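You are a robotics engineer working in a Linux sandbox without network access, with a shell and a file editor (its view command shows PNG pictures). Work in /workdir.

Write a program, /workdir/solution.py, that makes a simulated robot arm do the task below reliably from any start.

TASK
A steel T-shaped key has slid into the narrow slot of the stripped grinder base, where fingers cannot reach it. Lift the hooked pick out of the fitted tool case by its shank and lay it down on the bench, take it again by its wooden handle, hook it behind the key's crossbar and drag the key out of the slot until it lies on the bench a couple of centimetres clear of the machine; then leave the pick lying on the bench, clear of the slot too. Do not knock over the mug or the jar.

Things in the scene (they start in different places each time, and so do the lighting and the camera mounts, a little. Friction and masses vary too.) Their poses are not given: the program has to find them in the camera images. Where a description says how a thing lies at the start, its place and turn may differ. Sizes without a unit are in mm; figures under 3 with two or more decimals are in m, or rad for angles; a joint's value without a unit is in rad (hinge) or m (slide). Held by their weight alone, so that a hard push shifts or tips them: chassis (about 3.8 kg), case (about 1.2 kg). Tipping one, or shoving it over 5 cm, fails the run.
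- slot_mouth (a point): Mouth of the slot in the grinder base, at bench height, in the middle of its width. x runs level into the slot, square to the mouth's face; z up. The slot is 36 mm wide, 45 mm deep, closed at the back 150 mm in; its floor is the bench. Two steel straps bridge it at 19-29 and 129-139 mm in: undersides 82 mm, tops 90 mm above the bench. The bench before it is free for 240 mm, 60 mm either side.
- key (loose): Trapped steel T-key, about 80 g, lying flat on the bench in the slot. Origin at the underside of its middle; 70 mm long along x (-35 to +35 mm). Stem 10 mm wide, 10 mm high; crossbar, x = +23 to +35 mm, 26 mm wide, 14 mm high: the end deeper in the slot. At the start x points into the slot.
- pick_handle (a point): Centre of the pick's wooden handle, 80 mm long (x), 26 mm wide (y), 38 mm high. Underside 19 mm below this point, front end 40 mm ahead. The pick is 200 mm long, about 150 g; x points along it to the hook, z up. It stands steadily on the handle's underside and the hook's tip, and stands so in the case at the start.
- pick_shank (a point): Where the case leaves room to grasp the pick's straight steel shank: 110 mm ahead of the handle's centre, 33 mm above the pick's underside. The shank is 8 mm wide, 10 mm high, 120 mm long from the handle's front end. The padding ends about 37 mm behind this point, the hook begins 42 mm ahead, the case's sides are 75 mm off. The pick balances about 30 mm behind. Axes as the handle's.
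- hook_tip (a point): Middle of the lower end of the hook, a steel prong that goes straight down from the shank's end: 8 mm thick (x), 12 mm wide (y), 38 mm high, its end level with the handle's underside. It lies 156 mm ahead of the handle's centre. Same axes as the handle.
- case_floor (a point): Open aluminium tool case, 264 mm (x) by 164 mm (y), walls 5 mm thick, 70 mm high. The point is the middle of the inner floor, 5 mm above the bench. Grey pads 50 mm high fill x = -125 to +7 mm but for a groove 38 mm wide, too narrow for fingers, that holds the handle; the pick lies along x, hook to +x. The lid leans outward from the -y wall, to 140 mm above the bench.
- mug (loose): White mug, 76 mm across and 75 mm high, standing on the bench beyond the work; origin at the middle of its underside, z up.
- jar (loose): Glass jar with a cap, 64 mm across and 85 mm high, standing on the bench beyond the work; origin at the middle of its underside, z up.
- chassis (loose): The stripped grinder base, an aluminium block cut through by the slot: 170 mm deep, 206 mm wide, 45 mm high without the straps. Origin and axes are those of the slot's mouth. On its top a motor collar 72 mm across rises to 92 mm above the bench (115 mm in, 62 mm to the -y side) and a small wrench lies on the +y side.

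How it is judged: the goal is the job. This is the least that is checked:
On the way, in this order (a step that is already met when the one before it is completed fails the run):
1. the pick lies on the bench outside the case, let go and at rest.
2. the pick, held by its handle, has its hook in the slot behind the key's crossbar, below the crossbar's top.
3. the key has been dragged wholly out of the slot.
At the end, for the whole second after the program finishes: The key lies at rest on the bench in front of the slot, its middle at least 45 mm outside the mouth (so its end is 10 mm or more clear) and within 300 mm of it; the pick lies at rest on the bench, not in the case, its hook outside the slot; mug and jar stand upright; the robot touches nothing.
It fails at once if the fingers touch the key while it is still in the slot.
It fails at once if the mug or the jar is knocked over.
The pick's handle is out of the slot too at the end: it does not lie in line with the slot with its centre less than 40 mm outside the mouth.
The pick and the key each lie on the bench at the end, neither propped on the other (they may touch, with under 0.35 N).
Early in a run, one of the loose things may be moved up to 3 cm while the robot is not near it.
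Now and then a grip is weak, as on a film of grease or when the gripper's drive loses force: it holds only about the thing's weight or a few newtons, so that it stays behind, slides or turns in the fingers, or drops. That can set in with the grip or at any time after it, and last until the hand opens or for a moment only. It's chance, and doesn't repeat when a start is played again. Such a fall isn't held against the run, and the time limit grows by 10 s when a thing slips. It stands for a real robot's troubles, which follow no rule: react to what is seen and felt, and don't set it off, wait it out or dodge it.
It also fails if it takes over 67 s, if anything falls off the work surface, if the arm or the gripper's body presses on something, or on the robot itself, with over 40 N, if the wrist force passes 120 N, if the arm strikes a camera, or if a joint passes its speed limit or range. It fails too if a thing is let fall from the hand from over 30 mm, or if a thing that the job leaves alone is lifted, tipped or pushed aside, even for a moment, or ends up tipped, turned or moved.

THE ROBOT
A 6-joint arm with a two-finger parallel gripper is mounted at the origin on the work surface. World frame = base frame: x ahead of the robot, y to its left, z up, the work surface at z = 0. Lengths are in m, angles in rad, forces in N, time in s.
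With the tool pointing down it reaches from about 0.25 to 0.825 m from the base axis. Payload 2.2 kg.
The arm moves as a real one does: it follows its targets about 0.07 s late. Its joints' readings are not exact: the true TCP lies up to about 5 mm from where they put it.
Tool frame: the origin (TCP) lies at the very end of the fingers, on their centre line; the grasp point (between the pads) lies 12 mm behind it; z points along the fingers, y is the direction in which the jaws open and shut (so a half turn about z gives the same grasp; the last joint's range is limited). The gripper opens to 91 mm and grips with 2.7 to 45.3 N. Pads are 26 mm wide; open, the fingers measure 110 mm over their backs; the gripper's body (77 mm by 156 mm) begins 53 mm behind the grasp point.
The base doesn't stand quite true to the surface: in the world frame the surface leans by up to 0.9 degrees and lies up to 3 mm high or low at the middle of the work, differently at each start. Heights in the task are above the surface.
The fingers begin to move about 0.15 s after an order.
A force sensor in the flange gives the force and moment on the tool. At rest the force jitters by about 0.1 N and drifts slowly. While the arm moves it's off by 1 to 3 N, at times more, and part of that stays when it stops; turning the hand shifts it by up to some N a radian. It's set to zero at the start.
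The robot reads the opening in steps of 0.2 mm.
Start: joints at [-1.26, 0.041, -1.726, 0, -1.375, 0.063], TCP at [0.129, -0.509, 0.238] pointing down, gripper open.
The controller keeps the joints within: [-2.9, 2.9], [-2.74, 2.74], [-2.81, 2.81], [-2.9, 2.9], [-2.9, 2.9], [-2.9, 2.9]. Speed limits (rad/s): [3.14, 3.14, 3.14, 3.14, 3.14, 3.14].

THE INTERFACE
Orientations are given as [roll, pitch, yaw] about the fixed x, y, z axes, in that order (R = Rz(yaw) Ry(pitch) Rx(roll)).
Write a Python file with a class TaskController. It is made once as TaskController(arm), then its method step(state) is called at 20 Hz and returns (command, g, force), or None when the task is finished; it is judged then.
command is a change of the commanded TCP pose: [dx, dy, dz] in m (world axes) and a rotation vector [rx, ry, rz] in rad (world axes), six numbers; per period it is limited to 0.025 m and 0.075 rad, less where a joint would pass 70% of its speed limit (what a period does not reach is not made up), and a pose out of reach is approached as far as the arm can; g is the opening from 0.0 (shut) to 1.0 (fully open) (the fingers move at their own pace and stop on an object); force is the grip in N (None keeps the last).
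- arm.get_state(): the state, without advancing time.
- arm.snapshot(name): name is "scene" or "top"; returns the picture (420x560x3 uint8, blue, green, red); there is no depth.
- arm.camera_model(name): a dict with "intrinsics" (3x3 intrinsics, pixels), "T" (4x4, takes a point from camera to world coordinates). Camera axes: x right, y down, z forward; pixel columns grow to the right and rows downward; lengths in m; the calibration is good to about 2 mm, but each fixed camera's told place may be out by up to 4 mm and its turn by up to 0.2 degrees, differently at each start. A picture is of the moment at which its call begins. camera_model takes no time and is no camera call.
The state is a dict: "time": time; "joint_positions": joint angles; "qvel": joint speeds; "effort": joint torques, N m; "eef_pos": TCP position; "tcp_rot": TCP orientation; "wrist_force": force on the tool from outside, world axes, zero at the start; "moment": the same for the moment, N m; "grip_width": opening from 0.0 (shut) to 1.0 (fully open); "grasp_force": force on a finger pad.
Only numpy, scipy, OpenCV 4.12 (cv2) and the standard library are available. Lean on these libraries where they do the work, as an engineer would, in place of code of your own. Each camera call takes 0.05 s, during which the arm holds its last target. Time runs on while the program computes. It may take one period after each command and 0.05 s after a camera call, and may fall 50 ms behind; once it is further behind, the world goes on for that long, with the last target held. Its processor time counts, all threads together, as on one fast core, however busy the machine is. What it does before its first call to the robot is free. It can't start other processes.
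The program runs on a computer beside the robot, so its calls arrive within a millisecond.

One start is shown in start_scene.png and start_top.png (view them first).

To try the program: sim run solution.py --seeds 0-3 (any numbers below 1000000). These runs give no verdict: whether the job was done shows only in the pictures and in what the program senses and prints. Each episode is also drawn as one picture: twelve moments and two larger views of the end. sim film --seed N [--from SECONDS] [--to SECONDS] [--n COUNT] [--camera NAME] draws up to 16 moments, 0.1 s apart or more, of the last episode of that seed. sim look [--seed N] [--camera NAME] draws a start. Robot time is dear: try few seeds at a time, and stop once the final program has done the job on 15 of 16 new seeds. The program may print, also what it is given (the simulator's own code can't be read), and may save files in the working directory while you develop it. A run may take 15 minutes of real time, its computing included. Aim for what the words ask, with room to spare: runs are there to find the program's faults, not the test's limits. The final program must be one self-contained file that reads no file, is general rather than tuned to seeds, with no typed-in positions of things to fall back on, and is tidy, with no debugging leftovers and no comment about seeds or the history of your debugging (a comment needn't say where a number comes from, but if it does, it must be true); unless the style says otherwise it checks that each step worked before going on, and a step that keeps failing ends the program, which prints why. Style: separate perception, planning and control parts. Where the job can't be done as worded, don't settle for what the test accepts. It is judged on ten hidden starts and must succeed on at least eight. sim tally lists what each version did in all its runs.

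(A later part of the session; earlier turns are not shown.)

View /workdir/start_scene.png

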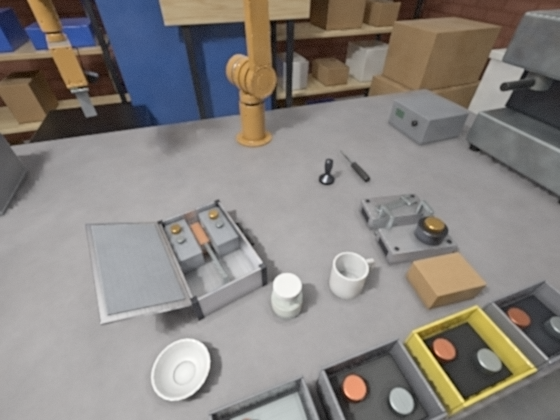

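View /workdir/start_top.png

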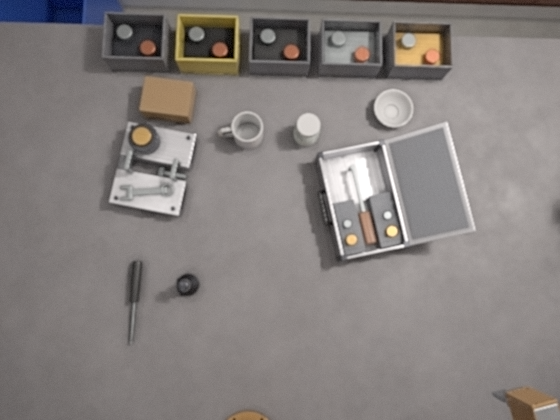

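```bash
cd /workdir && wc -l solution.py && sed -n 1,560p solution.py
```

```bash
cd /workdir && sed -n 560,1200p solution.py
```

```text
1171 solution.py
"""Take the hooked pick from its case and drag the T-key out of the grinder base with it.

Perception fits wire-frame models of the things to the camera pictures. Planning finds a
place for the pick and collision-free paths for it. Control runs the steps under force
guards and looks again after each of them. Poses are 4x4 matrices. Lengths are in m, but
the tables of shapes are written in mm. A pick's pose has its origin at the hook's tip.
"""
from collections import deque
from dataclasses import dataclass, replace
from functools import cached_property

import cv2
import numpy as np
from scipy import ndimage, optimize
from scipy.spatial.transform import Rotation

cv2.setNumThreads(1)

MM = 1e-3
DT = 0.05
HANDLE = np.array([-156, 0, 19]) * MM        # centre of the handle, in the pick's frame
HANDLE_SIZE = np.array([80, 26, 38]) * MM
KEY_HALF_LENGTH = 35 * MM
CASE_FLOOR, CASE_PADS = 5 * MM, 55 * MM      # heights above the bench


class StepFailed(Exception):
    """A step did not work; the message says why."""


# ---------------------------------------------------------------------------- geometry

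def pose(x=0.0, y=0.0, z=0.0, yaw=0.0, pitch=0.0, roll=0.0):
    """A positive pitch lowers the +x end."""
    T = np.eye(4)
    T[:3, :3] = Rotation.from_euler("xyz", [roll, pitch, yaw]).as_matrix()
    T[:3, 3] = x, y, z
    return T


def flat_poses(x, y, yaw):
    """Poses on the bench, one for each element of the broadcast arguments."""
    x, y, yaw = (a.ravel() for a in np.broadcast_arrays(x, y, yaw))
    T = np.tile(np.eye(4), (len(x), 1, 1))
    T[:, 0, 0] = T[:, 1, 1] = np.cos(yaw)
    T[:, 1, 0], T[:, 0, 1] = np.sin(yaw), -np.sin(yaw)
    T[:, 0, 3], T[:, 1, 3] = x, y
    return T


def transform(T, points):
    """Points (n, 3) moved by one pose or by a stack of poses."""
    return points @ np.swapaxes(T[..., :3, :3], -1, -2) + T[..., None, :3, 3]


def relative(frame, T):
    return np.linalg.inv(frame) @ T


def yaw_of(T):
    return np.arctan2(T[1, 0], T[0, 0])


def wrap(angle):
    return (angle + np.pi) % (2 * np.pi) - np.pi


def difference(A, B):
    """Shift and rotation vector, in world axes, that take pose A to pose B."""
    turn = Rotation.from_matrix(B[:3, :3] @ A[:3, :3].T).as_rotvec()
    return np.r_[B[:3, 3] - A[:3, 3], turn]


def is_near(A, B):
    delta = difference(A, B)
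    return np.linalg.norm(delta[:3]) < 30 * MM and np.linalg.norm(delta[3:]) < 0.3


def displaced(T, delta):
    """Pose T after a shift and, if six numbers are given, a turn, in world axes."""
    T = T.copy()
    T[:3, 3] += delta[:3]
    if len(delta) == 6:
        T[:3, :3] = Rotation.from_rotvec(delta[3:]).as_matrix() @ T[:3, :3]
    return T


def raised(T, height):
    return displaced(T, [0, 0, height])


@dataclass
class Solid:
    """An upright prism: a rectangle (mm, in frame) grown by a radius, between two heights."""
    frame: np.ndarray
    x: tuple
    y: tuple
    z: tuple
    radius: float = 0.0
    loose: bool = False

    def distance(self, points):
        """Signed distance of world points from the surface, in m."""
        local = (points - self.frame[:3, 3]) @ self.frame[:3, :3] / MM
        dx, dy, dz = (np.maximum(lo - local[..., i], local[..., i] - hi)
                      for i, (lo, hi) in enumerate((self.x, self.y, self.z)))
        return self._join(self._join(dx, dy) - self.radius, dz) * MM

    @staticmethod
    def _join(a, b):
        outside = np.sqrt(np.maximum(a, 0) ** 2 + np.maximum(b, 0) ** 2)
        return outside + np.minimum(np.maximum(a, b), 0)


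def clearance(solids, points):
    """The least distance between the solids and each set of points (..., n, 3)."""
    return np.min([solid.distance(points).min(axis=-1) for solid in solids], axis=0)


def cylinder(frame, radius, height, loose=False):
    return Solid(frame, (0, 0), (0, 0), (-50, height), radius, loose)


def chassis_solids(slot):
    blocks = [((0, 170), (18, 103), (-50, 55)), ((0, 170), (-103, -18), (-50, 45)),
              ((150, 170), (-18, 18), (-50, 45)), ((19, 29), (-26, 26), (82, 90)),
              ((129, 139), (-26, 26), (82, 90)), ((19, 29), (18, 26), (45, 90)),
              ((19, 29), (-26, -18), (45, 90))]
    collar = cylinder(slot @ pose(115 * MM, -62 * MM), 36, 95)
    return [Solid(slot, *block) for block in blocks] + [collar]


def case_solids(case):
    return [Solid(case, (-134, 134), (-84, 84), (-50, 71)),
            Solid(case, (-45, 45), (82, 108), (-50, 55)),        # carrying handle
            Solid(case, (-134, 134), (-240, -110), (-50, 140))]  # lid


# -------------------------------------------------------------------------- perception

class Outline:
    """Points along a thing's edges, each with the direction of its edge."""

    def __init__(self, *lines, spacing=5):
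        points, directions = [], []
        for line in lines:
            for a, b in zip(line[:-1], line[1:]):
                length = np.linalg.norm(b - a)
                count = max(1, round(length / spacing))
                points += [a + (b - a) * (i + 0.5) / count for i in range(count)]
                directions += [(b - a) / length] * count
        self.points, self.directions = np.array(points) * MM, np.array(directions)


def line(z, *corners):
    return np.array([(x, y, z) for x, y in corners], float)


def rectangle(z, x0, x1, y0, y1):
    return line(z, (x0, y0), (x1, y0), (x1, y1), (x0, y1), (x0, y0))


def circle(z, radius):
    angles = np.linspace(0, 2 * np.pi, 33)
    return line(z, *zip(radius * np.cos(angles), radius * np.sin(angles)))


CHASSIS_EDGES = Outline(line(45, (0, 18), (0, 103), (170, 103), (170, -103), (0, -103),
                             (0, -18), (150, -18), (150, 18), (0, 18)))
CHASSIS_BOLTS = line(45, (15, 90), (15, -90), (155, 90)) * MM
CHASSIS_CAP = np.array([115, -62, 92]) * MM
CASE_EDGES = Outline(rectangle(70, -132, 132, -82, 82), rectangle(70, -127, 127, -77, 77),
                     line(55, (-125, 19), (7, 19), (7, 75)),
                     line(55, (-125, -19), (7, -19), (7, -75)), spacing=8)
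CASE_KNOBS = line(62, (-90, 50), (-90, -50)) * MM
KEY_EDGES = Outline(line(10, (23, 5), (-35, 5), (-35, -5), (23, -5)),
                    line(14, (23, -5), (23, -13), (35, -13), (35, 13), (23, 13), (23, 5)),
                    spacing=3)
# The crossbar's shoulders tell the key from a patch of light, so they count for more.
KEY_WEIGHTS = np.where(np.isclose(KEY_EDGES.points[:, 0], 23 * MM), 3.0, 1.0)
PICK_EDGES = {0: Outline(line(38, (44, -4), (160, -4), (160, 4), (44, 4))),
              **{side: Outline(line(12, (44, 19), (160, 19), (160, -19), (152, -19), (152, 9),
                                    (44, 9)) * [1, side, 1]) for side in (1, -1)}}
MUG_EDGES = Outline(circle(75, 38), circle(75, 32)[::-1], spacing=8)
MUG_HANDLE_EDGES = Outline(line(58, (44, -5), (64, -5), (64, 5), (44, 5)), spacing=3)
JAR_EDGES = Outline(circle(85, 29), spacing=8)
TAMPER_EDGES = Outline(circle(8, 26)[::-1], spacing=8)
DRIVER_EDGES = Outline(rectangle(12, -48, 48, -11, 11)[::-1], spacing=8)
DRIVER_BLADE_EDGES = Outline(line(10, (55, -4), (150, -4), (150, 4), (55, 4)), spacing=8)


class View:
    """One camera's picture, with the maps that the models are matched against."""

    def __init__(self, frames, model):
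        self.image = np.mean(frames, axis=0, dtype=np.float32)
        self.K, self.T = np.asarray(model["intrinsics"]), np.asarray(model["T"])
        self.grey = np.log(self.image.sum(axis=2) / 3 + 10)
        self._gradients = {}

    @cached_property
    def tints(self):
        """Red less green, and green less blue: both zero on the bench, whatever the light."""
        image = cv2.GaussianBlur(self.image, (0, 0), 0.6)
        blue, green, red = np.moveaxis(image, 2, 0) / (image.sum(axis=2) + 30)
        return [tint - np.median(tint[::6, ::6]) for tint in (red - green, green - blue)]

    @cached_property
    def spots(self):
        """High on small dark spots."""
        return cv2.GaussianBlur(self.grey, (0, 0), 3) - cv2.GaussianBlur(self.grey, (0, 0), 1)

    def gradients(self, blur):
        """Brightness gradients, scaled so that all clear edges count about the same."""
        if blur not in self._gradients:
            grey = cv2.GaussianBlur(self.grey, (0, 0), blur)
            gx, gy = cv2.Sobel(grey, -1, 1, 0) / 8, cv2.Sobel(grey, -1, 0, 1) / 8
            norm = np.sqrt(gx ** 2 + gy ** 2 + (0.04 / blur) ** 2)
            self._gradients[blur] = gx / norm, gy / norm
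        return self._gradients[blur]

    def project(self, points):
        pixels = (points - self.T[:3, 3]) @ (self.T[:3, :3] @ self.K.T)
        return pixels[..., :2] / pixels[..., 2:]

    def on_ray(self, points, z):
        """Where the lines of sight through world points cross the height z."""
        rays = points - self.T[:3, 3]
        return self.T[:3, 3] + rays * (z - self.T[2, 3]) / rays[..., 2:]

    def locate(self, pixels, z):
        """The world points at the height z that the pixels show."""
        rays = np.c_[pixels, np.ones(len(pixels))] @ np.linalg.inv(self.K).T
        return self.on_ray(transform(self.T, rays), z)

    @staticmethod
    def sample(image, pixels):
        return ndimage.map_coordinates(image, [pixels[..., 1], pixels[..., 0]],
                                       order=1, mode="nearest")

    def edges(self, outline, poses, blur=0.7):
        """Edge strength at each point of an outline; positive where the inside is brighter."""
        pixels = self.project(transform(poses, outline.points))
        along = self.project(transform(poses, outline.points + MM * outline.directions)) - pixels
        gx, gy = (self.sample(g, pixels) for g in self.gradients(blur))
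        return (gx * along[..., 1] - gy * along[..., 0]) / np.linalg.norm(along, axis=-1)

    def blobs(self, mask, z):
        """The connected parts of a mask, measured as if they lay at the height z."""
        labels, _ = ndimage.label(mask)
        for index, window in enumerate(ndimage.find_objects(labels), 1):
            rows, columns = np.nonzero(labels[window] == index)
            if len(rows) >= 25:
                pixels = np.c_[columns + window[1].start, rows + window[0].start]
                points = self.locate(pixels, z)[:, :2]
                spread, axes = np.linalg.eigh(np.cov(points.T))
                width, length = np.sqrt(12 * np.abs(spread))
                yield Blob(points.mean(axis=0), np.arctan2(axes[1, 1], axes[0, 1]), length, width)

    def warm_blobs(self, z, without_brass=False):
        """Patches of wood or brass, each cut off at half of its own warmth."""
        red, yellow = self.tints
        warmth = red + yellow
        peak = cv2.dilate(cv2.blur(warmth, (3, 3)), np.ones((7, 7), np.uint8))
        mask = (warmth > 0.5 * peak) & (peak > 0.085)
        if without_brass:
            mask &= ~ndimage.binary_dilation(yellow - red > 0.02)
        return list(self.blobs(mask, z))


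@dataclass
class Blob:
    centre: np.ndarray
    yaw: float
    length: float
    width: float


def refine(score, start):
    """Climb from a flat pose to the nearest peak of a score; returns the peak and the pose."""
    steps = np.array([3 * MM, 3 * MM, 0.03])
    first = np.array([start[0, 3], start[1, 3], yaw_of(start)])

    def at(q):
        return flat_poses(*(first + q * steps))

    result = optimize.minimize(
        lambda q: -score(at(q))[0], np.zeros(3), method="Nelder-Mead",
        options={"initial_simplex": np.vstack([np.zeros(3), np.eye(3)]),
                 "xatol": 0.05, "fatol": 1e-3, "maxfev": 120})
    return -result.fun, at(result.x)[0]


def best_of(score, poses):
    return poses[np.argmax(score(poses))]


def find_chassis(view):
    """The pose of the slot's mouth: the brass cap gives a guess, edges and bolts the fit."""
    def rough(poses):
        return np.abs(view.edges(CHASSIS_EDGES, poses, 1.5)).mean(axis=-1)

    def fine(poses):
        bolts = view.sample(view.spots, view.project(transform(poses, CHASSIS_BOLTS)))
        return np.abs(view.edges(CHASSIS_EDGES, poses)).mean(axis=-1) + bolts.mean(axis=-1)

    turns = flat_poses(0, 0, np.arange(0, 2 * np.pi, 0.06)) @ pose(*-CHASSIS_CAP[:2])
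    guesses = [best_of(rough, pose(*blob.centre) @ turns)
               for blob in view.warm_blobs(CHASSIS_CAP[2])
               if 32 * MM < blob.width and blob.length < 56 * MM]
    if guesses:
        score, slot = refine(fine, best_of(rough, np.array(guesses)))
        if score > 0.7:
            return slot
    raise StepFailed("the grinder base is not to be seen")


def find_case(view, last=None):
    """The case's pose: its brass knobs or its last pose give a guess, its rim and pads the fit."""
    def score(poses):
        return np.abs(view.edges(CASE_EDGES, poses)).mean(axis=-1)

    knobs = [blob.centre for blob in view.warm_blobs(CASE_KNOBS[0, 2]) if blob.length < 36 * MM]
    apart = CASE_KNOBS[0, 1] - CASE_KNOBS[1, 1]
    guesses = [pose(*(a + b) / 2, yaw=np.arctan2(b[0] - a[0], a[1] - b[1]))
               @ pose(-CASE_KNOBS[0, 0])
               for a in knobs for b in knobs if abs(np.linalg.norm(a - b) - apart) < 10 * MM]
    if last is not None:
        x, y, yaw = np.meshgrid(*2 * [np.arange(-24, 25, 4) * MM], np.linspace(-0.12, 0.12, 7))
        guesses.append(best_of(score, last @ flat_poses(x, y, yaw)))
    if guesses:
        value, case = max((refine(score, guess) for guess in guesses), key=lambda fit: fit[0])
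        if value > 0.5:
            return case
    raise StepFailed("the tool case is not to be seen")


def hidden_by_chassis(view, slot, points):
    """Which world points near the bench the chassis's block or its straps hide."""
    to_slot = np.linalg.inv(slot)
    x, y, _ = np.moveaxis(transform(to_slot, view.on_ray(points, 45 * MM)) / MM, -1, 0)
    block = (x > -2) & (x < 172) & (np.abs(y) < 105) & ((np.abs(y) > 15.5) | (x > 147))
    x, y, _ = np.moveaxis(transform(to_slot, view.on_ray(points, 86 * MM)) / MM, -1, 0)
    return block | ((np.abs(y) < 28) & ((np.abs(x - 24) < 9) | (np.abs(x - 134) < 9)))


def find_outlines(view, outline, known, yaws=(0.0,)):
    """Good matches of an outline on the free bench, the best first, by a Hough vote."""
    cell, half = 4 * MM, 14
    x, y = np.meshgrid(np.arange(0.12, 0.86, cell), np.arange(-0.45, 0.5, cell), indexing="ij")
    points = np.stack([x, y, np.full_like(x, outline.points[0, 2])], axis=-1)
    gx, gy = np.gradient(view.sample(view.grey, view.project(points)))
    norm = np.sqrt(gx ** 2 + gy ** 2 + 0.08 ** 2)
    turns = flat_poses(0, 0, np.array(yaws))
    votes = []
    for turn in turns:
        kernels = np.zeros((2, 2 * half + 1, 2 * half + 1), np.float32)
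        i, j, _ = np.round(transform(turn, outline.points) / cell).astype(int).T + half
        dx, dy, _ = transform(turn, outline.directions).T
        kernels[0, i, j], kernels[1, i, j] = -dy, dx
        votes.append(sum(cv2.filter2D(g / norm, -1, k) for g, k in zip((gx, gy), kernels)))
    best_turn, votes = np.argmax(votes, axis=0).ravel(), np.max(votes, axis=0)
    peaks = np.flatnonzero(votes == ndimage.maximum_filter(votes, 9))
    peaks = peaks[np.argsort(-votes.ravel()[peaks])[:30]]
    guesses = flat_poses(x.ravel()[peaks], y.ravel()[peaks], 0) @ turns[best_turn[peaks]]
    guesses = guesses[clearance(known, guesses[:, None, :3, 3]) > 20 * MM][:3]
    fits = [refine(lambda poses: view.edges(outline, poses).mean(axis=-1), g) for g in guesses]
    return [fit for score, fit in sorted(fits, key=lambda fit: -fit[0]) if score > 0.55]


def find_bystanders(view, known):
    """Solids for the mug, the jar, the tamper and the screwdriver.

    Shadows can pass for the two dark tools, so a runner-up is kept clear of as well.
    """
    solids = []
    for mug in find_outlines(view, MUG_EDGES, known)[:1]:
        turns = mug @ flat_poses(0, 0, np.arange(0, 2 * np.pi, 0.05))
        mug = best_of(lambda poses: view.edges(MUG_HANDLE_EDGES, poses).mean(axis=-1), turns)
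        solids += [cylinder(mug, 38, 75, True), Solid(mug, (38, 62), (0, 0), (-50, 70), 7, True)]
    for jar in find_outlines(view, JAR_EDGES, known + solids)[:1]:
        solids += [cylinder(jar, 32, 85, True)]
    for tamper in find_outlines(view, TAMPER_EDGES, known + solids)[:2]:
        solids += [cylinder(tamper, 27, 25), cylinder(tamper, 16, 92)]
    for driver in find_outlines(view, DRIVER_EDGES, known + solids, np.arange(0, np.pi, 0.17))[:2]:
        ends = driver @ flat_poses(0, 0, np.add.outer([0, np.pi], np.linspace(-0.06, 0.06, 7)))
        driver = best_of(lambda poses: np.abs(view.edges(DRIVER_BLADE_EDGES, poses)).mean(axis=-1),
                         ends)
        solids += [Solid(driver, (-38, 38), (0, 0), (-50, 25), 12),
                   Solid(driver, (48, 160), (0, 0), (-50, 16), 5)]
    return solids


@dataclass
class Scene:
    view: View
    slot: np.ndarray
    case: np.ndarray
    fixtures: list
    bystanders: list

    @property
    def solids(self):
        return self.fixtures + self.bystanders

    def in_case(self, T):
        """Whether a pose lies in the case or right above it."""
        return case_solids(self.case)[0].distance(T[:3, 3] * [1, 1, 0]) < 0

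    def in_slot(self, points):
        return clearance([Solid(self.slot, (0, 150), (-18, 18), (-50, 45))], points) < 5 * MM


def survey(view, last_case=None):
    """The chassis, the case and everything else that the tool has to stay clear of."""
    slot, case = find_chassis(view), find_case(view, last_case)
    fixtures = chassis_solids(slot) + case_solids(case)
    return Scene(view, slot, case, fixtures, find_bystanders(view, fixtures))


def case_has_moved(view, case):
    """Compares the case's edges with its known pose; works with the arm over a part of it."""
    x, y = np.meshgrid(*2 * [np.arange(-32, 33, 2) * MM])
    scores = np.abs(view.edges(CASE_EDGES, case @ flat_poses(x, y, 0), 1.0)).mean(axis=-1)
    far = np.hypot(x, y).ravel() > 6 * MM
    return scores[far].max() > scores[~far].max() + 0.05


@dataclass
class Pick:
    pose: np.ndarray         # as if it stood upright, with its handle where the handle is
    side: int = 0            # 0 if it stands; +1 or -1 if it has fallen over to +y or -y
    in_groove: bool = False
    upside_down: bool = False    # from above this looks the same as standing

    @property
    def solid(self):
        return Solid(self.pose, (-196, 4), (-13, 13), (-50, 38), 6 * abs(self.side))


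def find_pick(scene):
    """The pick: its wooden handle gives place and heading, its shank the end and the side."""
    view, fits = scene.view, []
    for blob in view.warm_blobs(0.0, without_brass=True):
        sight, base = np.r_[blob.centre, 0], 0.0
        red, yellow = (view.sample(tint, view.project(sight[None]))[0] for tint in view.tints)
        if not (55 * MM < blob.length < 105 * MM and 15 * MM < blob.width < 58 * MM
                and red > yellow and 0.2 < np.linalg.norm(sight) < 0.82):
            continue
        top = pose(*view.on_ray(sight, CASE_FLOOR + HANDLE_SIZE[2])[:2], yaw=blob.yaw)
        if scene.in_case(top):
            local = relative(scene.case, top)
            x, y = local[:2, 3]
            if x < -30 * MM and abs(y) < 11 * MM and abs(local[1, 0]) < 0.12:
                centre = scene.case @ pose(x, np.clip(y, -2 * MM, 2 * MM), CASE_FLOOR)
                return Pick(centre @ pose(-HANDLE[0]), in_groove=True)
            base = CASE_PADS
        camera = relative(top, view.T)[:3, 3]
        for side, outline in PICK_EDGES.items():
            width, height = HANDLE_SIZE[[2, 1] if side else [1, 2]]
            middle = view.on_ray(sight, base + 0.6 * height)
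            turns = blob.yaw + np.add.outer([0, np.pi], np.linspace(-0.05, 0.05, 11))
            poses = pose(z=base) @ flat_poses(*middle[:2], turns)
            scores = np.abs(view.edges(outline, poses)).mean(axis=-1)
            seen_width = blob.width * (1 - (base + height) / camera[2])
            misfit = abs(seen_width - width - height * abs(camera[1] / camera[2])) / HANDLE_SIZE[1]
            fits.append((scores.max() - misfit,
                         Pick(poses[scores.argmax()] @ pose(-HANDLE[0]), side)))
    score, pick = max(fits, key=lambda fit: fit[0], default=(0, None))
    if score < 0.15:
        raise StepFailed("the pick is not to be seen")
    return pick


def find_key(scene, pick, dragged):
    """The key's pose in the slot's frame.

    Faint matches are settled by what is likely: inside at first, where it was left once dragged.
    """
    view, slot = scene.view, scene.slot

    def seen(poses):
        return ~hidden_by_chassis(view, slot, transform(poses, KEY_EDGES.points))

    def inside(poses):       # there the key is brighter than the shaded floor
        weights = seen(poses) * KEY_WEIGHTS
        return (view.edges(KEY_EDGES, poses) * weights).sum(axis=-1) / (weights.sum(axis=-1) + 8)

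    def outside(poses):
        edges = view.edges(KEY_EDGES, poses) * seen(poses)
        local = relative(slot, poses)
        as_left = ((np.abs(local[:, 0, 3] + 65 * MM) < 20 * MM) & (np.abs(local[:, 1, 3]) < 15 * MM)
                   & (local[:, 0, 0] > 0.93))
        return np.maximum(edges, -0.6 * edges).mean(axis=-1) + 0.1 * dragged * as_left

    inner = slot @ flat_poses(*np.meshgrid(np.arange(-5, 112, 2.5) * MM, np.arange(-5, 6, 2.5) * MM,
                                           [-0.1, 0, 0.1]))
    outer = slot @ flat_poses(*np.meshgrid(np.arange(-130, -5, 4) * MM, np.arange(-40, 41, 4) * MM,
                                           np.linspace(-1, 1, 13)))
    spine = transform(outer, line(5, (-30, 0), (0, 0), (30, 0)) * MM)
    outer = outer[clearance(scene.solids + [pick.solid], spine) > 2 * MM]
    score_in, key_in = refine(inside, best_of(inside, inner))
    score_out, key_out = refine(outside, best_of(outside, outer))
    if score_out > max(0.5, score_in + (0 if dragged else 0.12)):
        return relative(slot, key_out)
    if score_in > 0.36:
        return relative(slot, key_in)
    raise StepFailed("the key is not to be seen")


# ---------------------------------------------------------------------------- planning

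SHANK_GRIP = pose(-56 * MM, 0, 20 * MM, roll=np.pi)      # the TCP in the pick's frame
HANDLE_GRIP = pose(-156 * MM, 0, 14 * MM, roll=np.pi)
SHANK_OPENING, HANDLE_OPENING = 42 * MM, 56 * MM
PASS_HEIGHT = 21 * MM        # of the hook's tip as it passes over the key's crossbar
DRAG_HEIGHT = 3.5 * MM
DEEPEST = 139 * MM           # for the hook, with the fingers still outside the mouth
KEY_GAP = 27 * MM            # how far outside the mouth the key is left


def grid(x, y, z, spacing=14):
    """Points that fill a box given by three ranges in mm."""
    axes = [np.linspace(lo, hi, int(np.ceil((hi - lo) / spacing)) + 1) for lo, hi in (x, y, z)]
    return np.stack(np.meshgrid(*axes), axis=-1).reshape(-1, 3) * MM


PICK_POINTS = np.vstack([grid((-4, 4), (-6, 6), (0, 38), 19),
                         grid((-116, -8), (-4, 4), (28, 38), 10),
                         grid((-196, -116), (-13, 13), (0, 0)),
                         grid((-116, -116), (-13, 13), (38, 38))])


def hand_points(grip, opening):
    """Points on the fingers and under the gripper's body, with the TCP at the pose grip."""
    back = opening / 2 / MM + 11
    fingers = [grid((-13, 13), (y, y), (-52, 0), 26) for y in (-back, back)]
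    body = [grid((-24, 24), (-78, 78), (-65, -65), 20), grid((-56, -56), (-16, 16), (-68, -68), 16)]
    return transform(grip, np.vstack(fingers + body))


BY_HANDLE = np.vstack([PICK_POINTS, hand_points(HANDLE_GRIP, HANDLE_SIZE[1])])
BY_SHANK = np.vstack([PICK_POINTS, hand_points(SHANK_GRIP, 8 * MM)])
SITE_POINTS = np.vstack([PICK_POINTS[PICK_POINTS[:, 2] < 30 * MM],
                         hand_points(HANDLE_GRIP, HANDLE_OPENING),
                         hand_points(SHANK_GRIP, SHANK_OPENING)])


def nearby(solids, points, reach):
    return [solid for solid in solids if solid.distance(points).min() < reach]


def choose_site(scene, points=SITE_POINTS, nearest=0.32):
    """A roomy place to lay the pick: close to the slot's lane, but out of the key's way."""
    x, y, yaw = np.meshgrid(np.arange(-280, 100, 20) * MM, np.arange(-100, 320, 20) * MM,
                            [0, 0.25, -0.25, 0.5, -0.5, -0.9, -1.4])
    sites = scene.slot @ flat_poses(x, y, yaw)
    ends = np.array([[0, 0, 0], HANDLE])
    at = transform(sites, ends)
    cost = np.linalg.norm(at - transform(scene.slot @ pose(-KEY_GAP), ends), axis=-1).sum(axis=-1)
```

```text
    cost = np.linalg.norm(at - transform(scene.slot @ pose(-KEY_GAP), ends), axis=-1).sum(axis=-1)
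    cost += 0.25 * np.abs(yaw.ravel())
    solids = scene.solids + [Solid(scene.slot, (-105, 0), (-15, 15), (-50, 14))]
    usable = ((at[..., 0] > nearest) & (np.linalg.norm(at, axis=-1) < 0.72)).all(axis=-1)
    usable &= clearance(solids, at) > 25 * MM
    sites = sites[usable][np.argsort(cost[usable])]
    for margin in 30 * MM, 18 * MM, 10 * MM:
        for batch in np.array_split(sites, len(sites) // 40 + 1):
            free = clearance(solids, transform(batch, points)) > margin
            if free.any():
                return batch[np.argmax(free)]
    raise StepFailed("there is no room on the bench to lay the pick down")


def allow_for_nudges(scene):
    """The scene with the mug and the jar grown by as far as they may yet be moved."""
    return replace(scene, bystanders=[replace(solid, radius=solid.radius + 30 * solid.loose)
                                      for solid in scene.bystanders])


def shank_grasp(scene, pick):
    """As near to the pick's balance point as the fingers get without meeting the padding."""
    along = relative(scene.case, pick.pose @ SHANK_GRIP)[0, 3]
    return pick.pose @ pose(max(31 * MM - along, 0)) @ SHANK_GRIP


def righting_poses(pick, outward):
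    """TCP poses in a fallen pick's frame: one to pinch its hook, one a quarter roll further.

    The jaws close along the pick, so the hand can lean either way about it. It leans far
    only towards outward (+1 or -1: the side away from the base), where the wrist has room.
    """
    side = -outward if pick.upside_down else pick.side
    lean = np.radians(58 if side == outward else 26)
    from_tip = 25 * MM - 13 * MM * np.cos(lean) - 9 * MM * np.tan(lean)
    pinch = pose(0, side * (from_tip - 19 * MM), 13 * MM * np.sin(lean), pitch=0.05)
    if pick.upside_down:
        pinch = pose(z=24 * MM)
    rolled = pose(z=12 * MM, pitch=-0.015) @ pose(roll=side * np.radians(85))
    hand = pose(roll=-side * lean) @ pose(yaw=outward * np.pi / 2, roll=np.pi)
    return pinch @ hand, rolled @ hand


def righting_points(pick, outward):
    """Points on the hand and the wrist at both ends of the roll."""
    hand = np.vstack([hand_points(np.eye(4), SHANK_OPENING),
                      grid((-28, 28), (-78, 78), (-125, -125), 40),
                      grid((-28, 28), (0, 0), (-240, -150), 56),
                      grid((-50, 50), (-110, 110), (-270, -270), 100)])
    return np.vstack([transform(T, hand) for T in righting_poses(pick, outward)])


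def choose_righting_site(scene, pick):
    return choose_site(scene, np.vstack([SITE_POINTS, righting_points(pick, -1)]), nearest=0.38)


def plan_righting(scene, pick):
    """The TCP's two poses to roll a fallen pick where it is, or None if there is no room."""
    reach = np.linalg.norm(pick.pose[:2, 3])
    for outward in -1, 1:
        points = transform(pick.pose, righting_points(pick, outward))
        if (reach > 0.365 and outward * pick.pose[:2, 1] @ pick.pose[:2, 3] > -0.35 * reach
                and clearance(scene.solids, points) > 6 * MM):
            return [pick.pose @ T for T in righting_poses(pick, outward)]
    return None


def hook_pose(slot, x, y, height, yaw, pitch):
    """The pick's pose with the lowest edge of its hook at a height above the bench."""
    return slot @ pose(x, y, height + 4 * MM * np.sin(pitch), yaw, pitch)


def plan_stroke(scene, key, overreach):
    """The hook's way in over the key and back out with it, as two lists of the pick's poses.

    At each station along the slot the pick is swung and tilted no more than it takes to
    keep it and the hand away from the straps and from whatever stands before the mouth.
    The angles are chosen together, by dynamic programming, so that they change smoothly.
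    """
    entry = min(-20 * MM, key[0, 3] - KEY_HALF_LENGTH - 18 * MM)
    behind = key[0, 3] + KEY_HALF_LENGTH + 4 * MM
    if behind > DEEPEST:
        raise StepFailed("the key is too deep in the slot for the hook to get behind it")
    depth = min(behind + overreach, DEEPEST)
    side = key[1, 3] if depth < 0 else 0.0
    stations = [(x, [PASS_HEIGHT]) for x in np.linspace(entry, depth, 7)]
    stations += [(x, [DRAG_HEIGHT]) for x in np.linspace(depth, 4 * MM - KEY_GAP, 7)[1:]]
    for index, height in (0, 0.0), (6, 0.0), (-1, PASS_HEIGHT):
        stations[index][1].append(height)

    yaws, pitches = np.meshgrid(np.radians(np.arange(-12, 13, 4)), np.radians(np.arange(6, 43, 3)))
    yaw, pitch = yaws.ravel(), pitches.ravel()
    angles = np.c_[yaw, pitch]
    turned = transform(np.array([hook_pose(scene.slot, 0, side, 0, *a) for a in angles]), BY_HANDLE)
    lane = transform(scene.slot, grid((-280, 140), (-80, 80), (0, 0), 40))
    solids = nearby(scene.solids, lane, 50 * MM)
    change = 15 * ((angles[:, None] - angles) ** 2).sum(axis=-1)
    total, choices = np.zeros(len(angles)), []
    for x, heights in stations:
        cost = 2 * np.abs(yaw) + pitch
        for height in heights:
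            points = turned + x * scene.slot[:3, 0] + [0, 0, height]
            gaps = [solid.distance(points).min(axis=-1) for solid in solids]
            cost = cost + 15 * np.exp(-np.array(gaps) / (3.5 * MM)).sum(axis=0)
            at_strap = height + 38 * MM / np.cos(pitch) + (x - 15 * MM) * np.tan(pitch)
            cost[at_strap > 78 * MM] = np.inf
        choices.append(np.argmin(total + change, axis=1))
        total = cost + np.min(total + change, axis=1)
    chosen = [np.argmin(total)]
    for choice in choices[:0:-1]:
        chosen.insert(0, choice[chosen[0]])
    way = [hook_pose(scene.slot, x, side, heights[0], *angles[i])
           for (x, heights), i in zip(stations, chosen)]
    return way[:7], [raised(way[6], DRAG_HEIGHT - PASS_HEIGHT)] + way[7:]


def plan_carry(solids, start, goal, points, lowest, margin=14 * MM):
    """Poses that carry the pick as low as is clear, from over the start to over the goal.

    The way is straight, or bowed to one side if that saves going over something.
    """
    delta = difference(start, goal)
    count = int(max(np.linalg.norm(delta[:3]), 0.2 * np.linalg.norm(delta[3:])) / 0.02) + 4
    shares = np.linspace(0, 1, count)
    straight = np.array([displaced(start, share * delta) for share in shares])
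    straight[:, 2, 3] = 0
    aside = np.array([-delta[1], delta[0], 0]) / (np.hypot(*delta[:2]) + MM)
    ends = clearance(solids, transform(np.array([start, goal]), points))
    wanted = np.interp(np.arange(count), [0, 1.4, count - 2.4, count - 1],
                       np.minimum([ends[0] - MM, margin, margin, ends[1] - MM], margin))
    heights = np.arange(lowest, 0.125, 8 * MM)
    steps = np.abs(np.subtract.outer(np.arange(count), np.arange(count)))
    options = []
    for bow in np.array([0, 25, -25, 50, -50]) * MM:
        way = straight.copy()
        way[:, :3, 3] += np.outer(bow * np.sin(np.pi * shares), aside)
        cloud = transform(way, points)
        near = nearby(solids, cloud * [1, 1, 0], margin) or solids[:1]
        gaps = np.array([clearance(near, cloud + [0, 0, height]) for height in heights])
        needed = heights[np.argmax(np.minimum(gaps, wanted), axis=0)]
        needed[[0, -1]] = np.maximum(needed[[0, -1]], [start[2, 3], goal[2, 3]])
        way[:, 2, 3] = (needed - 0.02 * np.maximum(steps - 1, 0)).max(axis=1)
        options.append((way[:, 2, 3].mean() + 0.15 * abs(bow), list(way)))
        if needed.max() < max(start[2, 3], goal[2, 3], lowest) + 10 * MM:
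            break
    return min(options, key=lambda option: option[0])[1]


# ----------------------------------------------------------------------------- control

MAX_OPENING = 91 * MM
GRIP_FORCE = 45.0
CLEAR_HEIGHT = 0.13          # of the TCP, for the empty hand to pass over things
OVERREACHES = (6 * MM, 10 * MM, 4 * MM)      # room between hook and crossbar, try by try
PARKED = pose(0.22, -0.2, 0.19, yaw=0.6, roll=np.pi)     # out of the top camera's way
MAX_ROUNDS, MAX_FAILURES = 10, 5


class PickLost(StepFailed):
    """The pick is not between the fingers."""


class Motion:
    """Moves of the TCP and the fingers. Each is a generator of one command per period."""

    LEVER = 0.35             # m per rad: how a turn weighs against a shift in a move's length
    BUMP = 16.0              # N of sudden force that stop a move

    def __init__(self, state):
        self.state = state
        self.target = self.measured
        self.opening = MAX_OPENING
        self.held_width = None       # the opening with the pick in the fingers
        self.held_force = 0.0
        self.slipped = False         # whether the grip has given way, however briefly
        self.trend = self.wrench

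    @property
    def measured(self):
        roll, pitch, yaw = self.state["tcp_rot"]
        return pose(*self.state["eef_pos"], yaw, pitch, roll)

    @property
    def width(self):
        return self.state["grip_width"] * MAX_OPENING

    @property
    def wrench(self):
        return np.r_[self.state["wrist_force"], self.state["moment"]]

    @property
    def jolt(self):
        """The wrench less its slow trend, which the sensor's offset follows."""
        return self.wrench - self.trend

    def send(self, target):
        delta = difference(self.target, target)
        delta /= max(1, np.linalg.norm(delta[:3]) / 0.025, np.linalg.norm(delta[3:]) / 0.075)
        self.target = displaced(self.target, delta)
        self.trend = self.trend + 0.15 * self.jolt
        yield delta, self.opening / MAX_OPENING, GRIP_FORCE
        if self.held_width:
            self.slipped |= self.state["grasp_force"] < self.held_force - 3
            if self.width < self.held_width / 2:
                self.held_width = None
                raise PickLost("the pick slipped out of the fingers")

    def resync(self, state):
        """At rest: take up any part of the commands that the arm's speed limits cut off."""
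        self.state = state
        error = difference(self.target, self.measured)
        if np.linalg.norm(error[:3]) > 3.5 * MM or np.linalg.norm(error[3:]) > 0.012:
            self.target = self.measured

    def wait(self, seconds):
        for _ in range(round(seconds / DT)):
            yield from self.send(self.target)

    def follow(self, waypoints, speed=0.4, acceleration=1.2, stop=None):
        """Run through the waypoints, easing in and out. Returns True if stop() cut it short."""
        poses = [self.target, *waypoints]
        legs = [difference(A, B) for A, B in zip(poses, poses[1:])]
        lengths = [max(np.linalg.norm(d[:3]), self.LEVER * np.linalg.norm(d[3:]), 1e-6)
                   for d in legs]
        marks = np.r_[0, np.cumsum(lengths)]
        speed = min(speed, np.sqrt(marks[-1] * acceleration))
        rates = np.convolve(np.ones(int(np.ceil(marks[-1] / speed / DT))),
                            np.hanning(int(np.ceil(speed / acceleration / DT)) + 2)[1:-1])
        for along in np.cumsum(rates) / rates.sum() * marks[-1]:
            i = min(np.searchsorted(marks, along), len(legs)) - 1
            previous = self.target
            yield from self.send(displaced(poses[i], legs[i] * (along - marks[i]) / lengths[i]))
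            step = difference(previous, self.target)
            if stop and stop():
                yield from self.send(displaced(self.target, -2 * step))
                return True
            if np.linalg.norm(self.jolt[:3]) > self.BUMP and self.jolt[:3] @ step[:3] < 0:
                yield from self.send(self.measured)
                raise StepFailed("the tool ran into something")
        return False

    def move(self, goal, **options):
        return (yield from self.follow([goal], **options))

    def steady_wrench(self):
        yield from self.wait(0.15)
        samples = []
        for _ in range(3):
            yield from self.wait(DT)
            samples.append(self.wrench)
        return np.mean(samples, axis=0)

    def press_down(self, depth, force, speed):
        """Sink until pushed back with a force, then take the load off. Returns whether it was.

        The joints stick, so the target has to rise by a few mm before the load goes.
        """
        rest = yield from self.steady_wrench()

        def pressing():
            return self.wrench[2] - rest[2] > force

        if not (yield from self.move(raised(self.target, -depth), speed=speed, stop=pressing)):
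            return False
        yield from self.move(raised(self.target, 6 * MM), speed=0.01, stop=lambda: not pressing())
        return True

    def feel_with_hook(self, depth):
        """Sink until the hook's load shows in the moment. Returns how far, or None."""
        rest, start = (yield from self.steady_wrench()), self.target
        touched = yield from self.move(
            raised(start, -depth), speed=0.02,
            stop=lambda: self.slipped or (self.wrench - rest)[3:] @ start[:3, 1] > 0.17)
        return start[2, 3] - self.target[2, 3] if touched else None

    def set_fingers(self, opening):
        """Open or close, and wait until the fingers have come to rest."""
        self.opening, self.held_width = opening, None
        yield from self.wait(0.25)
        for _ in range(30):
            before = self.width
            yield from self.wait(DT)
            if abs(self.width - before) < 0.3 * MM:
                break

    def grip(self, least, most):
        """Close on a part of the pick that is between two widths."""
        yield from self.set_fingers(0)
        if self.width < least / 2:
            raise PickLost("the fingers closed on nothing")
        if not least < self.width < most:
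            raise StepFailed(f"the fingers closed to {self.width / MM:.0f} mm, not as expected")
        self.held_width, self.held_force = self.width, self.state["grasp_force"]
        self.slipped = self.held_force < 0.8 * GRIP_FORCE


class TaskController:
    def __init__(self, arm):
        self.arm = arm
        self.motion = None
        self.script = self.run()
        self.laid = None             # where the arm put the pick, until the camera has seen it
        self.offset = np.zeros(3)    # from where the camera sees a thing to where the arm finds it
        self.overreaches = deque(OVERREACHES)
        self.rest_poses = deque([PARKED])    # the start pose is added as a second choice
        self.droop_limit = 0.065     # N m of the hook's weight taken off the hand
        self.case = None             # where the case was last seen
        self.standing = None         # where the pick is known to stand the right way up
        self.upside_down = False
        self.dragged = False

    def step(self, state):
        self.motion = self.motion or Motion(state)
        self.motion.state = state
        return next(self.script, None)

    def look(self):
        return View([self.arm.snapshot("top") for _ in range(2)], self.arm.camera_model("top"))

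    def run(self):
        """Look, do the step that the scene calls for, get out of the way, and look again."""
        self.rest_poses.append(self.motion.target)
        failures = 0
        for _ in range(MAX_ROUNDS):
            action = None
            try:
                scene = survey(self.look(), self.case)
                self.case = scene.case
                action = self.next_action(scene)
                self.motion.resync(self.arm.get_state())
                if action is None:
                    print("Done: the key is out of the slot and the pick lies on the bench.")
                    return
                yield from action
            except StepFailed as failure:
                failures += 1
                print(f"At {self.motion.state['time']:.1f} s: {failure}.")
                if action is None:       # the arm may be hiding what was looked for
                    self.rest_poses.rotate()
            yield from self.withdraw()
            if failures == MAX_FAILURES:
                break
        print("Giving up: the steps keep failing.")

    def next_action(self, scene):
        """The step that the scene calls for, or None if the job is done."""
        pick = find_pick(scene)
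        self.calibrate(pick)
        pick.upside_down = self.upside_down = self.upside_down and not pick.side
        if pick.in_groove:
            return self.fetch_pick(allow_for_nudges(scene), pick)
        if pick.pose[2, 3] > 0 or scene.in_slot(transform(pick.pose, PICK_POINTS)):
            to_roll = pick.side and not self.dragged
            site = choose_righting_site(scene, pick) if to_roll else choose_site(scene)
            return self.move_pick(scene, pick, site)
        key = find_key(scene, pick, self.dragged)
        print(f"The key's middle is {abs(key[0, 3]) / MM:.0f} mm "
              f"{'inside' if key[0, 3] > 0 else 'outside'} the mouth.")
        key_points = transform(key, KEY_EDGES.points)
        if key_points[:, 0].max() < -15 * MM:
            lies_free = (clearance([pick.solid], transform(scene.slot, key_points)) > 0
                         and clearance(scene.fixtures, transform(pick.pose, PICK_POINTS)) > 0)
            return None if lies_free else self.move_pick(scene, pick, choose_site(scene))
        if pick.side or pick.upside_down:
            return self.roll_pick(scene, pick)
        if self.standing is None or not is_near(self.standing, pick.pose):
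            return self.examine_pick(scene, pick)
        return self.extract_key(scene, pick, key)

    def calibrate(self, pick):
        """The fingers centre the pick, so a pick just laid shows the camera's sideways error."""
        if self.laid is not None and not pick.side:
            error = relative(self.laid, pick.pose)
            sideways = transform(error, HANDLE[None])[0, 1]
            if abs(sideways) < 14 * MM and abs(yaw_of(error)) < 0.06:
                self.offset = -sideways * self.laid[:3, 1] * [1, 1, 0]
        self.laid = None

    def target(self, T):
        """The TCP's target for a pose worked out from the pictures."""
        return displaced(T, self.offset)

    def withdraw(self):
        """Let go, back off along the fingers, and take the hand out of the picture."""
        m = self.motion
        if m.opening == 0:
            yield from m.move(raised(m.measured, 3 * MM))
            yield from m.set_fingers(m.width + 24 * MM)
        for _ in range(2):
            try:
                back = m.target @ pose(z=-40 * MM)
                yield from m.follow([back, raised(back, max(CLEAR_HEIGHT - back[2, 3], 0))])
                upright = m.target[2, 2] < -0.98
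                yield from m.move(self.rest_poses[0], speed=0.45 if upright else 0.3)
                return
            except StepFailed as failure:
                print(f"While withdrawing: {failure}.")

    def hover(self, grasp, opening, height=CLEAR_HEIGHT, speed=0.4):
        self.motion.opening = opening
        yield from self.motion.move(raised(grasp, height - grasp[2, 3]), speed=speed)

    def reach(self, grasp):
        """Bring the open hand down on a grasp. Returns True if it was stopped on the way."""
        m = self.motion
        yield from m.move(raised(grasp, 40 * MM), speed=0.25)
        return (yield from m.move(grasp, speed=0.07, stop=lambda: m.jolt[2] > 7))

    def lay_down(self, site, grip):
        """Lower the held pick on the site until the bench bears it, and let go."""
        m = self.motion
        low = raised(self.target(site @ grip), 9 * MM)
        for _ in range(6):
            if not (yield from m.move(low, speed=0.08, stop=lambda: m.jolt[2] > 8)):
                break
            # A pick that has turned in the fingers lands on one end: draw it out flat.
            along = (1 if grip is SHANK_GRIP else -1) * 12 * MM * site[:3, 0]
            low = displaced(low, along)
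            yield from m.move(displaced(m.target, along), speed=0.1)
        if not (yield from m.press_down(32 * MM, 5.0, speed=0.012)):
            raise StepFailed("the bench was not felt under the pick")
        self.laid = m.target @ np.linalg.inv(grip)
        self.standing = site
        yield from m.set_fingers(m.width + 30 * MM)

    def put_away(self, scene, site):
        """Carry the pick to the site by its handle and lay it down."""
        m = self.motion
        start = displaced(m.target, -self.offset) @ np.linalg.inv(HANDLE_GRIP)
        way = plan_carry(scene.solids, start, raised(site, PASS_HEIGHT), BY_HANDLE, PASS_HEIGHT)
        yield from m.follow([self.target(T @ HANDLE_GRIP) for T in way], speed=0.18)
        yield from self.lay_down(site, HANDLE_GRIP)

    def fetch_pick(self, scene, pick):
        """Lift the pick out of the case by its shank and lay it on the bench."""
        m = self.motion
        grasp, site = self.target(shank_grasp(scene, pick)), choose_site(scene)
        way = plan_carry(scene.solids, raised(pick.pose, 80 * MM), raised(site, 22 * MM),
                         BY_SHANK, 22 * MM)
        way = [self.target(T @ SHANK_GRIP) for T in way]
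        yield from self.hover(grasp, SHANK_OPENING, 0.165)
        if case_has_moved(self.look(), scene.case):
            raise StepFailed("the case has been moved")
        if (yield from self.reach(grasp)):
            self.offset = self.offset + 6 * MM * pick.pose[:3, 0]
            raise StepFailed("the fingers came down on the case's padding")
        yield from m.grip(6 * MM, 14 * MM)

        def trouble():       # a pick that sags in the fingers would drag the case along
            handle_end = m.target @ pose(-0.13)
            return (scene.in_case(m.target) or scene.in_case(handle_end)) and (
                m.slipped or m.width > m.held_width + MM
                or np.hypot(*m.jolt[3:5]) > 0.25 or abs(m.jolt[5]) > 0.15)

        m.trend = m.wrench
        lifted = raised(grasp, way[0][2, 3] - grasp[2, 3])
        if ((yield from m.move(lifted, speed=0.2, stop=lambda: m.slipped))
                or (yield from m.follow(way[1:], speed=0.22, acceleration=0.5, stop=trouble))):
            yield from m.move(raised(grasp, m.target[2, 3] - grasp[2, 3]), speed=0.2)
            yield from m.move(grasp, speed=0.08, stop=lambda: m.jolt[2] > 8)
            raise StepFailed("the grip on the shank gave way, so the pick was put back")
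        yield from self.lay_down(site, SHANK_GRIP)

    def examine_pick(self, scene, pick):
        """Feel for a dropped pick's shank: if it is not there, the pick is upside down."""
        m = self.motion
        grasp, site = self.target(pick.pose @ SHANK_GRIP), choose_site(scene)
        way = plan_carry(scene.solids, pick.pose, raised(site, 15 * MM), BY_SHANK, 15 * MM)
        yield from self.hover(grasp, SHANK_OPENING)
        if (yield from self.reach(grasp)):
            yield from m.move(raised(grasp, CLEAR_HEIGHT))
            yield from self.move_pick(scene, pick, site)
            return
        try:
            yield from m.grip(6 * MM, 14 * MM)
        except PickLost:
            print("The pick lies upside down.")
            pick.upside_down = self.upside_down = True
            yield from m.move(raised(grasp, 0.09))
            yield from self.roll_pick(scene, pick)
            return
        yield from m.follow([self.target(T @ SHANK_GRIP) for T in way], speed=0.22)
        yield from self.lay_down(site, SHANK_GRIP)

    def move_pick(self, scene, pick, site):
        """Take a pick that has dropped in an awkward place to the site, whichever way up it is."""
        m = self.motion
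        grasp = self.target(raised(pick.pose @ HANDLE_GRIP, -6 * MM * abs(pick.side)))
        yield from self.hover(grasp, 68 * MM, 0.165)
        if (yield from self.reach(grasp)):
            yield from m.move(raised(m.measured, 4 * MM))
        yield from m.grip(18 * MM, 47 * MM)
        yield from m.move(raised(m.target, 26 * MM), speed=0.1)
        if scene.in_slot(pick.pose[None, :3, 3]):
            depth = relative(scene.slot, pick.pose)[0, 3] + 15 * MM
            yield from m.move(displaced(m.target, -depth * scene.slot[:3, 0]), speed=0.08)
        yield from self.put_away(scene, site)
        self.standing = None

    def roll_pick(self, scene, pick):
        """Pinch a fallen pick's hook and roll it a quarter turn towards standing."""
        m = self.motion
        poses = plan_righting(scene, pick)
        if poses is None:
            yield from self.move_pick(scene, pick, choose_righting_site(scene, pick))
            return
        pinch, rolled = map(self.target, poses)
        self.upside_down = False
        yield from self.hover(pinch, 34 * MM, speed=0.33)
        if pick.upside_down:
            if (yield from self.reach(pinch)):
                raise StepFailed("the fingers came down on something beside the hook")
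        else:
            yield from m.move(raised(pinch, 11 * MM), speed=0.15)
            if not (yield from m.press_down(22 * MM, 3.0, speed=0.015)):
                raise StepFailed("the bench was not felt beside the hook")
        yield from m.grip(6 * MM, 13 * MM)
        yield from m.follow([raised(m.target, 18 * MM), raised(rolled, 16 * MM)], speed=0.3)
        if not (yield from m.press_down(32 * MM, 3.0, speed=0.018)):
            raise StepFailed("the bench was not felt under the pick")
        self.standing = pick.pose if pick.side else None
        yield from m.set_fingers(34 * MM)
        # One finger is now under the shank: slide it out before the hand rises.
        away = -m.target[:3, 2] * [1, 1, 0]
        yield from m.move(raised(displaced(m.target, 40 * MM * away), 5 * MM), speed=0.1)

    def extract_key(self, scene, pick, key):
        """Take the pick by its handle, drag the key out with it, and lay it down again."""
        m = self.motion
        site = choose_site(scene)
        way_in, way_out = plan_stroke(scene, key, self.overreaches[0])
        approach = plan_carry(scene.solids, pick.pose, way_in[0], BY_HANDLE, 15 * MM)
        approach, way_in, way_out = ([self.target(T @ HANDLE_GRIP) for T in way]
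                                     for way in (approach, way_in, way_out))
        grasp = self.target(pick.pose @ HANDLE_GRIP)
        yield from self.hover(grasp, HANDLE_OPENING)
        if (yield from self.reach(grasp)):
            raise StepFailed("the fingers came down on something beside the handle")
        yield from m.grip(23 * MM, 29 * MM)
        try:
            yield from m.move(approach[0], speed=0.15)
            if (yield from m.follow(approach[1:] + way_in[:1], speed=0.2, stop=lambda: m.slipped)):
                raise StepFailed("the grip on the handle gave way")
            yield from self.stroke(way_in, way_out)
        except PickLost:
            raise
        except StepFailed:
            yield from self.put_away(scene, site)
            raise
        yield from self.put_away(scene, site)

    def stroke(self, way_in, way_out):
        """Pass the hook in over the key, lower it behind the crossbar, and draw it out."""
        m = self.motion
        floor = yield from self.find_floor(10 * MM)
        way_in = [raised(T, floor) for T in way_in]
        yield from m.move(way_in[0], speed=0.1)
        if m.slipped:
            raise StepFailed("the grip on the handle gave way")
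        try:
            yield from self.pass_in(way_in)
            floor += yield from self.find_floor(6 * MM)
        except PickLost:
            raise
        except StepFailed:
            self.overreaches.rotate(0 if m.slipped else -1)
            nearest = np.argmin([np.linalg.norm(T[:2, 3] - m.target[:2, 3]) for T in way_in])
            yield from m.follow(way_in[nearest::-1], speed=0.12)
            raise
        self.dragged = True
        yield from m.follow([raised(T, floor) for T in way_out], speed=0.06)
        clear = displaced(m.target, 4 * MM * m.target[:3, 0] * [1, 1, 0])
        yield from m.follow([clear, raised(clear, PASS_HEIGHT - DRAG_HEIGHT)], speed=0.08)

    def pass_in(self, way_in):
        """Slide the hook in, stopping before it can push the key deeper or the chassis away."""
        m = self.motion
        m.trend = yield from m.steady_wrench()
        history = deque(maxlen=9)

        def drooped():       # told by the moment, which also shifts whenever the hand turns
            history.append((m.target, m.wrench[3:] @ m.target[:3, 1]))
            poses, moments = zip(*history)
            return (len(history) == history.maxlen
                    and np.linalg.norm(difference(poses[0], poses[-1])[3:]) < 0.002
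                    and min(moments[-3:]) - np.median(moments[:5]) > self.droop_limit)

        def trouble():
            return (drooped() or m.slipped
                    or np.linalg.norm(m.jolt[:3]) > 6 or abs(m.jolt[5]) > 0.25)

        if (yield from m.follow(way_in[1:], speed=0.1, acceleration=0.3, stop=trouble)):
            if m.slipped:
                raise StepFailed("the grip on the handle gave way")
            self.droop_limit *= 2
            raise StepFailed("the hook drooped or caught on its way in")

    def find_floor(self, tolerance):
        """How much higher than expected the hook, from its passing height, feels the bench.

        If that is much, the pick has turned in the fingers or the hook is on top of the key.
        If the grip gives way meanwhile, the hook drops on the bench and tells nothing.
        """
        sunk = yield from self.motion.feel_with_hook(PASS_HEIGHT + tolerance + 2 * MM)
        if self.motion.slipped:
            return 0.0
        if sunk is None:
            yield from self.motion.move(raised(self.motion.target, PASS_HEIGHT + tolerance))
            raise StepFailed("the hook does not feel the bench: the pick is loose in the fingers")
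        if sunk < PASS_HEIGHT - tolerance:
            raise StepFailed(f"the hook touched down {(PASS_HEIGHT - sunk) / MM:.0f} mm too high")
        return PASS_HEIGHT - sunk
```

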